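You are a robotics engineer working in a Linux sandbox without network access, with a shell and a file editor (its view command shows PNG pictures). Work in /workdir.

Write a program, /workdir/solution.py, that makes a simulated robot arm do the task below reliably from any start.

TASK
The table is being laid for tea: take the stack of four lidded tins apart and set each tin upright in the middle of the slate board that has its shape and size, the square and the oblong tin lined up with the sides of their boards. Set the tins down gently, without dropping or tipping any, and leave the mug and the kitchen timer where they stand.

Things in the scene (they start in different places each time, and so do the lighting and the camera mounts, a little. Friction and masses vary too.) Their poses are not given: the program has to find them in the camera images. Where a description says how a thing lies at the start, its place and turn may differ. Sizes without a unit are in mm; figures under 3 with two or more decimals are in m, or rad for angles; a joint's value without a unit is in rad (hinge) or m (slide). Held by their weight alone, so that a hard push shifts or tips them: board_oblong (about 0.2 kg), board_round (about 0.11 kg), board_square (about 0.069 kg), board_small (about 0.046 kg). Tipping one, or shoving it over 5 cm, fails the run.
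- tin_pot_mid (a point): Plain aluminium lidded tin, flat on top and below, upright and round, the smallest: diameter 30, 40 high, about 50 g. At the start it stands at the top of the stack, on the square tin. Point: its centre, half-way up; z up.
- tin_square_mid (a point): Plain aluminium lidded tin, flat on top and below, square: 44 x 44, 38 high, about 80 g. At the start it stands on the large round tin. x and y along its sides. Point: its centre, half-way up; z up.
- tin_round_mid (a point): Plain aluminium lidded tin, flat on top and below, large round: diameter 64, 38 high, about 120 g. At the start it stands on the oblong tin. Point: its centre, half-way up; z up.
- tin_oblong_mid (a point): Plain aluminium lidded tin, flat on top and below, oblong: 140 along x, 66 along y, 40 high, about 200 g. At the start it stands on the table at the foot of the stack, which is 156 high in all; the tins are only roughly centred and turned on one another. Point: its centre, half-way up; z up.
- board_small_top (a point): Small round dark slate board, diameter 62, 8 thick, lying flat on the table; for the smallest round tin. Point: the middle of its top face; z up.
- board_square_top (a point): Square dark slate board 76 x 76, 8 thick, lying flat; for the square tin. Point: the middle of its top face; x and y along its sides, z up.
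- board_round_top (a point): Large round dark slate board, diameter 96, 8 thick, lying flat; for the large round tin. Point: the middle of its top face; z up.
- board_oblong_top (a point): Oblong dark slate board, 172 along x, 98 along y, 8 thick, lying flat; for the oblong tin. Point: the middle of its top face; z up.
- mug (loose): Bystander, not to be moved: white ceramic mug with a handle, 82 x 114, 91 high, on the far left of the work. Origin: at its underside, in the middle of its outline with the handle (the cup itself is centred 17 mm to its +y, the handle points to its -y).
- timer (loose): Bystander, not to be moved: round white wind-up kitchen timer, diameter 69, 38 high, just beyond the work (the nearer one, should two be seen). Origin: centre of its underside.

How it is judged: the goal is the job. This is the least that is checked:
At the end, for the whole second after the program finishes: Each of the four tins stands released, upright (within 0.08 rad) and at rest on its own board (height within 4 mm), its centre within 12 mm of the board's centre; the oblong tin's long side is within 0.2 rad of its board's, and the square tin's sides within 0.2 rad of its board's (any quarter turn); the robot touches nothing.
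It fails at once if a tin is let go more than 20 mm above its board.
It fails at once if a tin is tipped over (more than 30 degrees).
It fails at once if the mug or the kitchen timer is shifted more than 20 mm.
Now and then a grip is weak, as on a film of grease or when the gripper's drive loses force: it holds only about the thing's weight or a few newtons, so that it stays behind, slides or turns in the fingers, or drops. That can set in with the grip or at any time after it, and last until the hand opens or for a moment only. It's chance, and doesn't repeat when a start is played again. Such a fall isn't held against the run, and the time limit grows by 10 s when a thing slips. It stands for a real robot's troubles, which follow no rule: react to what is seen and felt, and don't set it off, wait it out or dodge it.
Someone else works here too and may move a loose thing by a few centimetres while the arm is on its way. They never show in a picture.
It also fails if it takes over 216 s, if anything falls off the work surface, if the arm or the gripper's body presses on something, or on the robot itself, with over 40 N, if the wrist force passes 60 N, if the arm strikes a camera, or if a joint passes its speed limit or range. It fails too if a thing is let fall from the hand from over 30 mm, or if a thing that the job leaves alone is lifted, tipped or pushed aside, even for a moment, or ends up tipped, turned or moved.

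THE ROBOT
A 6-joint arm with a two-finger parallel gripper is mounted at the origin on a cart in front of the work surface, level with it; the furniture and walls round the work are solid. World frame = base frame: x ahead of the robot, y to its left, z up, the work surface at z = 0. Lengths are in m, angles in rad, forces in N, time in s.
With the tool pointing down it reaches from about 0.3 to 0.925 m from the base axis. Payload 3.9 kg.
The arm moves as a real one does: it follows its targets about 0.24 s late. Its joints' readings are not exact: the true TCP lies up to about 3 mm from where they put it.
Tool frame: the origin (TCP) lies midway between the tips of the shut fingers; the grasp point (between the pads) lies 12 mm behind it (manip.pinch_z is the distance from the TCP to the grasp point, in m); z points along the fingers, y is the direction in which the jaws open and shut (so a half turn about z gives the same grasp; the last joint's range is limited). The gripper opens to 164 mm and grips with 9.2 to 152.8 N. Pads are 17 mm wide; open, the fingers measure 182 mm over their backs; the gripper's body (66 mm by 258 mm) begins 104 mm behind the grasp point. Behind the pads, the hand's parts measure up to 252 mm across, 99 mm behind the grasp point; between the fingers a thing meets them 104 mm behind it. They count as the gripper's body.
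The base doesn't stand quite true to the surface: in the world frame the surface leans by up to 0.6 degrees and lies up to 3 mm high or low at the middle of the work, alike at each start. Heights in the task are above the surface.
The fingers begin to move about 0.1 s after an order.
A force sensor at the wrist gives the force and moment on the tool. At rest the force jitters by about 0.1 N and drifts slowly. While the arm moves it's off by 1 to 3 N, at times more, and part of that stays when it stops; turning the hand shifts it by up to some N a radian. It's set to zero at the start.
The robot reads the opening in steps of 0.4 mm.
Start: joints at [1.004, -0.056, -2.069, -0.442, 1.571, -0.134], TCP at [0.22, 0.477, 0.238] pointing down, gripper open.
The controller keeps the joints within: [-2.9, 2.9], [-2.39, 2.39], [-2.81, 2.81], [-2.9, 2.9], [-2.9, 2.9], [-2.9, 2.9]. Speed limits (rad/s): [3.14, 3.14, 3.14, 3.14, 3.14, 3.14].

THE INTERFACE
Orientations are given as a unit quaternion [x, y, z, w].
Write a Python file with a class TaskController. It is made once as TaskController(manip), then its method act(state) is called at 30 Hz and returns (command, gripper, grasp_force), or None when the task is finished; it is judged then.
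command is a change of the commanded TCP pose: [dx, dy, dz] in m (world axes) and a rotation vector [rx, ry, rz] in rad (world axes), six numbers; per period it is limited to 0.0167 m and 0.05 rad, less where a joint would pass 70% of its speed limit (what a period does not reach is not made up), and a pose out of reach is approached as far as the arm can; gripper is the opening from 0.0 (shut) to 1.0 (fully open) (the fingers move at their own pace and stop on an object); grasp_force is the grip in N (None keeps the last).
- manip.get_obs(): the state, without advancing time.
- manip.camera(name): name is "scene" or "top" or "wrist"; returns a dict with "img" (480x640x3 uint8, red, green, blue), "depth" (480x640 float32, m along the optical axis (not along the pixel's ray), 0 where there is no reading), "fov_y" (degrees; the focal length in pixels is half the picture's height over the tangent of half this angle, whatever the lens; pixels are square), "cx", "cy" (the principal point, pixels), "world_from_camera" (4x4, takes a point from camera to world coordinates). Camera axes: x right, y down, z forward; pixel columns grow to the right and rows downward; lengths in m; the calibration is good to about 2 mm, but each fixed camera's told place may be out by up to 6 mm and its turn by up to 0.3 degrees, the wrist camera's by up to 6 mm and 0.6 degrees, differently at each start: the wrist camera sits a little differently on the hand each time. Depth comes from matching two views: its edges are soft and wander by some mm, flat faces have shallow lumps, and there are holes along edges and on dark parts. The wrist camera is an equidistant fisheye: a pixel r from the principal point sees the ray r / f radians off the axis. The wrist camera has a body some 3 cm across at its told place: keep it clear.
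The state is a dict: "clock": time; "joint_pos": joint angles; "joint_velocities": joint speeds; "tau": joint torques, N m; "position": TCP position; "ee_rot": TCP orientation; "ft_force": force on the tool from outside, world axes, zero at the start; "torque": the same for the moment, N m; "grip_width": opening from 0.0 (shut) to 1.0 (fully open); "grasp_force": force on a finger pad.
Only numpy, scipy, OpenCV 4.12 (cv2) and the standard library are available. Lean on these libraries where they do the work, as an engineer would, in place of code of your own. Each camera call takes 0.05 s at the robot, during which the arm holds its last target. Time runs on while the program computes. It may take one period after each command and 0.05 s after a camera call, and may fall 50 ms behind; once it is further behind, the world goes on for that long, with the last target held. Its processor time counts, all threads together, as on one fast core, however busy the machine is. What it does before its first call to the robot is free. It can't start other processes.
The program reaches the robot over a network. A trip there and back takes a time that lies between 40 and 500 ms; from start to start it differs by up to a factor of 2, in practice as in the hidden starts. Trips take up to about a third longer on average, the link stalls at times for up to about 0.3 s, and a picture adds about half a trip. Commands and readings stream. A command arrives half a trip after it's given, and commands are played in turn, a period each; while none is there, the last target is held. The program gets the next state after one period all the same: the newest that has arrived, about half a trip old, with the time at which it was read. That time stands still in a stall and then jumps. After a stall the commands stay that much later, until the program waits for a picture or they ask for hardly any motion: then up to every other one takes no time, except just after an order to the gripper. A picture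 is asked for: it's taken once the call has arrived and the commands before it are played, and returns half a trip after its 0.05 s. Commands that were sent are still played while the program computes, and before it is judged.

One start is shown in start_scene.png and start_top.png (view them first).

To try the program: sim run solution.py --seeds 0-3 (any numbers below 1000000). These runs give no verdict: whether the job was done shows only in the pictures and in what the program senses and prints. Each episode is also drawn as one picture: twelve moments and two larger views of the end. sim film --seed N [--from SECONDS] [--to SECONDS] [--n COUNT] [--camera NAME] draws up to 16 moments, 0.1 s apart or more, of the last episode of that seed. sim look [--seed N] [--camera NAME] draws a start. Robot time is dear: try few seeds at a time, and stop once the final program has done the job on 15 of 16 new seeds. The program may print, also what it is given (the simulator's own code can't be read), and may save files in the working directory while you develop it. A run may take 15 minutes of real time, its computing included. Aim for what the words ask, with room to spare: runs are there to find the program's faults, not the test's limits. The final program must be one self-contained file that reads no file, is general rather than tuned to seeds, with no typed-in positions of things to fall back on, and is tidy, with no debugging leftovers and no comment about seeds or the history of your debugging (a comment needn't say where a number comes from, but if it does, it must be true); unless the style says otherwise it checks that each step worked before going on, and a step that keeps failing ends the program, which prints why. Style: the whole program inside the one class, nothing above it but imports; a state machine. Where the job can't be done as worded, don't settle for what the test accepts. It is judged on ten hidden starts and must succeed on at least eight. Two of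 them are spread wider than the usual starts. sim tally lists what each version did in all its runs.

View /workdir/start_scene.png

View /workdir/start_top.png

```bash
cd /workdir; ls -la; sim --help; sim run --help; nproc; python3 -c "import matplotlib; print(matplotlib.__version__)"; python3 --version
```

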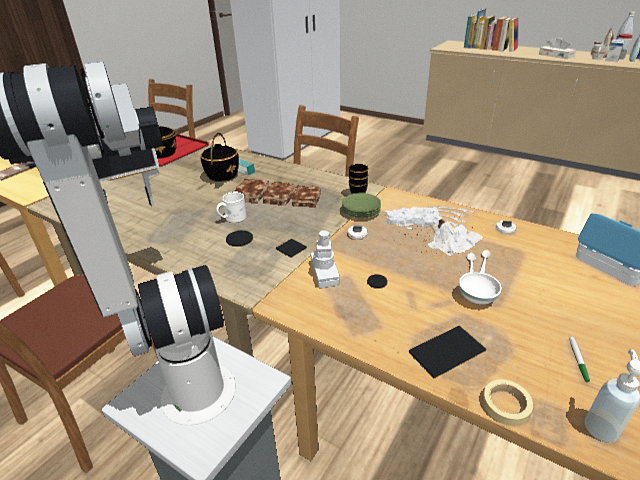

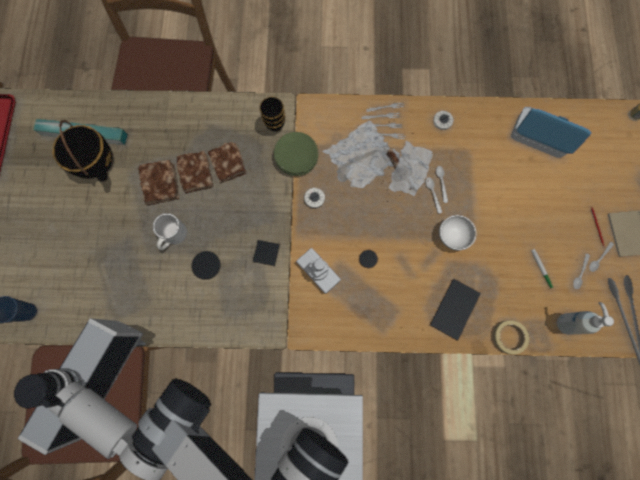

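```text
total 1004
drwxr-xr-x  3 agent agent   4096 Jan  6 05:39 .
drwxr-xr-x 23 root  root    4096 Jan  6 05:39 ..
drwxr-xr-x  2 agent agent   4096 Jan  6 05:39 pics
-rw-r--r--  1 agent agent 566949 Jan  1  1970 start_scene.png
-rw-r--r--  1 agent agent 446280 Jan  1  1970 start_top.png
usage: sim [-h] {run,look,film,tally} ...

positional arguments:
  {run,look,film,tally}

options:
  -h, --help            show this help message and exit
usage: sim run [-h] [--seeds SEEDS] [--film] program

positional arguments:
  program

options:
  -h, --help     show this help message and exit
  --seeds SEEDS
  --film
4
Python 3.13.15
Traceback (most recent call last):
  File "<string>", line 1, in <module>
    import matplotlib; print(matplotlib.__version__)
    ^^^^^^^^^^^^^^^^^
ModuleNotFoundError: No module named 'matplotlib'
```

```bash
cd /workdir; sim look --help; sim film --help; for s in 1 2 3; do sim look --seed $s --camera top; done; sim look --seed 1 --camera wrist; ls pics; python3 -c "import cv2,scipy,numpy;print(cv2.__version__,scipy.__version__,numpy.__version__)"
```

```text
usage: sim look [-h] [--seed SEED] [--camera CAMERA]

options:
  -h, --help       show this help message and exit
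  --seed SEED
  --camera CAMERA
usage: sim film [-h] [--seed SEED] [--from START] [--to STOP] [--n N]
                [--camera CAMERA]

options:
  -h, --help       show this help message and exit
  --seed SEED
  --from START
  --to STOP
  --n N
  --camera CAMERA
picture: /workdir/pics/look_1.png
picture: /workdir/pics/look_2.png
picture: /workdir/pics/look_3.png
picture: /workdir/pics/look_4.png
look_1.png
look_2.png
look_3.png
look_4.png
4.12.0 1.16.1 2.3.5
```

View /workdir/pics/look_1.png

View /workdir/pics/look_2.png

View /workdir/pics/look_3.png

View /workdir/pics/look_4.png

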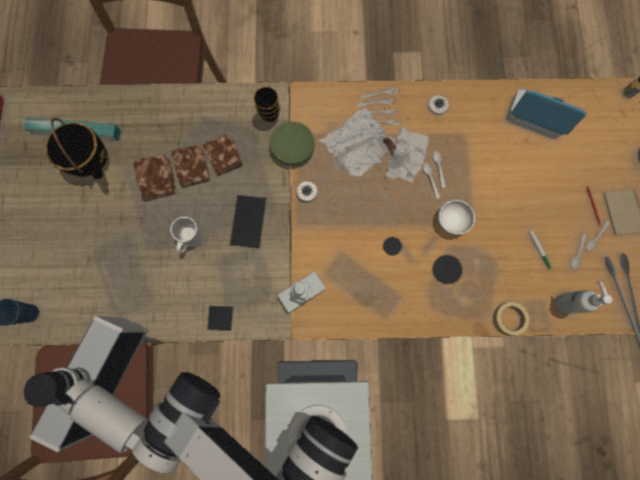

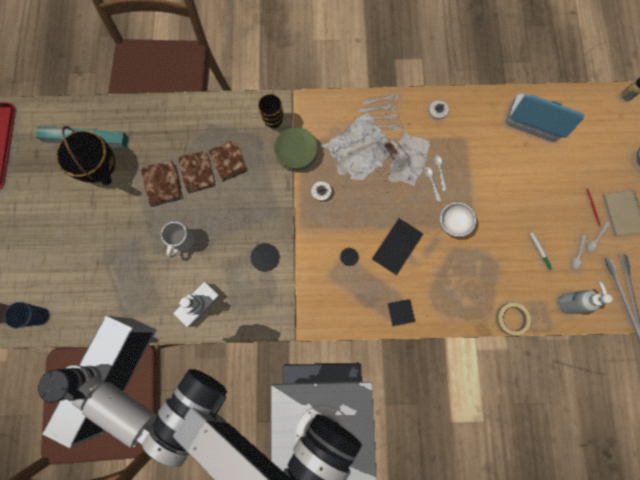

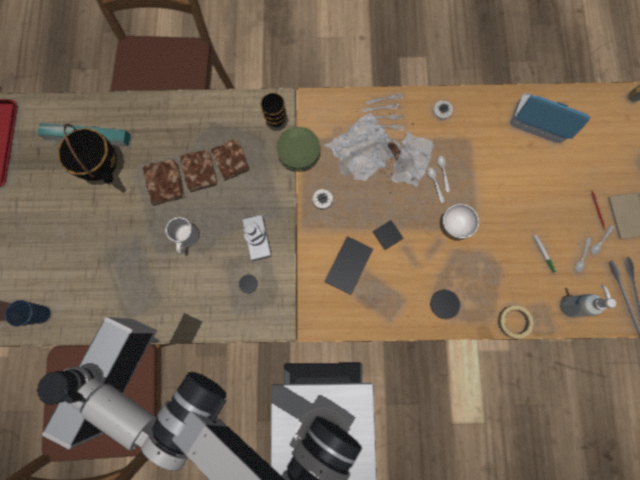

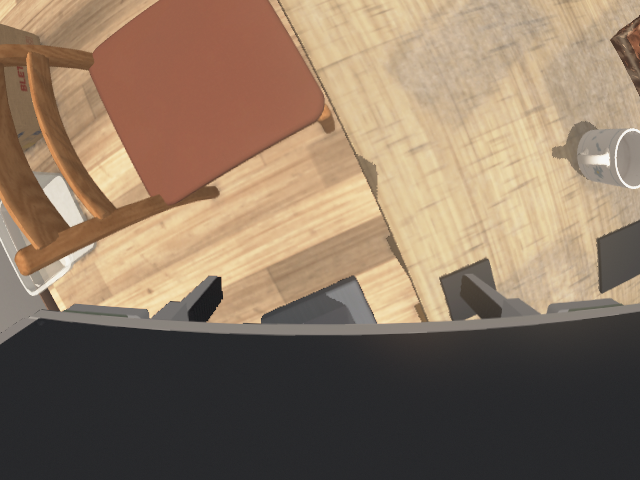

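```bash
cd /workdir; mkdir -p dev data; cat > dev/probe0.py <<'E'
import numpy as np, pickle, time, os
class TaskController:
    def __init__(s, manip):
        s.m=manip
        print([a for a in dir(manip) if not a.startswith('_')], manip.pinch_z)
    def act(s, st):
        d={'st':st}
        for c in ('top','scene','wrist','top'):
            d[c if c not in d else c+'2']=s.m.camera(c); print(c, s.m.get_obs()['clock'])
        print(st)
        for c in ('top','scene','wrist'): print(c,{k:v for k,v in d[c].items() if k not in('img','depth')})
        pickle.dump(d,open('/workdir/data/p0_%d.pkl'%len(os.listdir('/workdir/data')),'wb'))
        return None
E
sim run dev/probe0.py --seeds 0-2; ls data
```

```text
seed 0: ran (2.58 s)
  peaks (forces smoothed over 0.04 s; joint_speed as a share of its limit): {'wrist_N': 0.05, 'joint_speed': 0.0}
  printed:
    ['MotionError', 'camera', 'get_obs', 'pinch_z'] 0.0115
    top 0.2333
    scene 0.5583
    wrist 0.875
    top 1.1833
    {'clock': 0.0, 'joint_pos': array([ 1.00377217, -0.05624873, -2.06948899, -0.44136916,  1.57079936,
           -0.13427138]), 'joint_velocities': array([ 0.00049782, -0.00086094, -0.00099782, -0.0006378 , -0.00115946,
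            0.00019976]), 'tau': array([ 5.85742667e-02, -3.14452801e+01,  2.94337997e+01, -7.78479906e+00,
            1.69101917e-03,  5.66150017e-03]), 'position': array([0.22000648, 0.47625303, 0.23805629]), 'ee_rot': array([ 8.42428331e-01,  5.38808146e-01, -4.88036384e-04,  2.24964693e-04]), 'ft_force': array([0., 0., 0.]), 'torque': array([-5.19305724e-05, -7.30679744e-04,  4.41995776e-04]), 'grasp_force': 0.0, 'grip_width': 0.9994879921979763}
    top {'fov_y': 58.57491839015924, 'cx': 320.0944565957179, 'cy': 243.38473159702602, 'world_from_camera': array([[-0.00421572, -0.97610384,  0.2172637 ,  0.31268456],
           [-0.99995873,  0.00586338,  0.00693955, -0.00381576],
           [-0.00804762, -0.21722547, -0.97608828,  1.38620965],
           [ 0.        ,  0.        ,  0.        ,  1.        ]])}
    scene {'fov_y': 56.95190660520698, 'cx': 326.32558779886944, 'cy': 236.1613622617693, 'world_from_camera': array([[ 0.52619455, -0.46738544,  0.7104014 , -0.4020129 ],
           [-0.84969231, -0.25578046,  0.46108495, -0.65780578],
           [-0.0337976 , -0.84624299, -0.5317241 ,  0.82952536],
           [ 0.        ,  0.        ,  0.        ,  1.        ]])}
    wrist {'fov_y': 65.70646984690485, 'cx': 324.62175699513404, 'cy': 244.33360668457098, 'world_from_camera': array([[ 9.07561692e-01, -4.08176578e-01, -9.86085987e-02,
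             2.40588149e-01],
           [-4.19917836e-01, -8.81685777e-01, -2.15172493e-01,
             5.57328832e-01],
           [ 8.86573016e-04,  2.36689821e-01, -9.71584861e-01,
             4.70841387e-01],
           [ 0.00000000e+00,  0.00000000e+00,  0.00000000e+00,
             1.00000000e+00]])}
seed 1: ran (2.57 s)
  peaks (forces smoothed over 0.04 s; joint_speed as a share of its limit): {'wrist_N': 0.05, 'joint_speed': 0.0}
  printed:
    ['MotionError', 'camera', 'get_obs', 'pinch_z'] 0.0115
    top 0.225
    scene 0.5417
    wrist 0.8667
    top 1.175
    {'clock': 0.0, 'joint_pos': array([ 1.00380546, -0.05621822, -2.0695354 , -0.44140229,  1.57080876,
           -0.13418335]), 'joint_velocities': array([-0.00035858, -0.00025723, -0.00081516, -0.00017392,  0.00122365,
            0.00128035]), 'tau': array([ 6.16408936e-02, -3.14638240e+01,  2.94407989e+01, -7.78269894e+00,
            1.73178669e-02,  1.31738972e-02]), 'position': array([0.21998165, 0.4762516 , 0.23802256]), 'ee_rot': array([ 8.42443073e-01,  5.38785074e-01, -5.09859772e-04,  2.29953404e-04]), 'ft_force': array([0., 0., 0.]), 'torque': array([0.00846899, 0.00564567, 0.00319121]), 'grasp_force': 0.0, 'grip_width': 0.9994879921979763}
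    top {'fov_y': 58.57491839015924, 'cx': 320.0944565957179, 'cy': 243.38473159702602, 'world_from_camera': array([[-0.01897131, -0.9809526 ,  0.19331861,  0.31247898],
           [-0.99980182,  0.01977983,  0.00225294, -0.01446512],
           [-0.00603383, -0.19323756, -0.98113345,  1.38162795],
           [ 0.        ,  0.        ,  0.        ,  1.        ]])}
    scene {'fov_y': 56.95190660520698, 'cx': 326.32558779886944, 'cy': 236.1613622617693, 'world_from_camera': array([[ 0.53776265, -0.44889497,  0.71365583, -0.38585297],
           [-0.84304351, -0.2768357 ,  0.46112866, -0.63944628],
           [-0.00943292, -0.84962068, -0.52730989,  0.83242654],
           [ 0.        ,  0.        ,  0.        ,  1.        ]])}
    wrist {'fov_y': 65.70646984690485, 'cx': 324.62175699513404, 'cy': 244.33360668457098, 'world_from_camera': array([[ 9.07561692e-01, -4.08176578e-01, -9.86085987e-02,
             2.40584330e-01],
           [-4.19917836e-01, -8.81685777e-01, -2.15172493e-01,
             5.57331154e-01],
           [ 8.86573016e-04,  2.36689821e-01, -9.71584861e-01,
             4.70837155e-01],
           [ 0.00000000e+00,  0.00000000e+00,  0.00000000e+00,
             1.00000000e+00]])}
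seed 2: ran (2.68 s)
  peaks (forces smoothed over 0.04 s; joint_speed as a share of its limit): {'wrist_N': 0.05, 'joint_speed': 0.0}
  printed:
    ['MotionError', 'camera', 'get_obs', 'pinch_z'] 0.0115
    top 0.25
    scene 0.5917
    wrist 0.9417
    top 1.2833
    {'clock': 0.0, 'joint_pos': array([ 1.00385025, -0.05621708, -2.069514  , -0.44137226,  1.57077255,
           -0.13415665]), 'joint_velocities': array([-0.00051302, -0.00103045,  0.00102992,  0.00032445,  0.00062358,
           -0.00071087]), 'tau': array([ 5.86250686e-02, -3.14762894e+01,  2.94332471e+01, -7.78508097e+00,
            2.97419301e-03, -1.01816673e-02]), 'position': array([0.21996995, 0.47625601, 0.23802693]), 'ee_rot': array([ 8.42438190e-01,  5.38792704e-01, -5.06649547e-04,  2.48447467e-04]), 'ft_force': array([0., 0., 0.]), 'torque': array([-0.00013001,  0.00123036,  0.00092781]), 'grasp_force': 0.0, 'grip_width': 0.9994879921979763}
    top {'fov_y': 58.57491839015924, 'cx': 320.0944565957179, 'cy': 243.38473159702602, 'world_from_camera': array([[-0.02449259, -0.97692819,  0.21215894,  0.29863531],
           [-0.99955261,  0.02757545,  0.01158377, -0.02225178],
           [-0.01716689, -0.21178031, -0.97716652,  1.41037195],
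           [ 0.        ,  0.        ,  0.        ,  1.        ]])}
    scene {'fov_y': 56.95190660520698, 'cx': 326.32558779886944, 'cy': 236.1613622617693, 'world_from_camera': array([[ 0.53962999, -0.45078481,  0.71105029, -0.40671229],
           [-0.8418949 , -0.28539623,  0.45799778, -0.65818382],
           [-0.00352737, -0.84577896, -0.5335218 ,  0.83809565],
           [ 0.        ,  0.        ,  0.        ,  1.        ]])}
    wrist {'fov_y': 65.70646984690485, 'cx': 324.62175699513404, 'cy': 244.33360668457098, 'world_from_camera': array([[ 9.07561563e-01, -4.08176927e-01, -9.86083459e-02,
             2.40588979e-01],
           [-4.19918115e-01, -8.81685677e-01, -2.15172356e-01,
             5.57331400e-01],
           [ 8.86824818e-04,  2.36689590e-01, -9.71584917e-01,
             4.70836693e-01],
           [ 0.00000000e+00,  0.00000000e+00,  0.00000000e+00,
             1.00000000e+00]])}
3 run
p0_0.pkl
p0_1.pkl
p0_2.pkl
```

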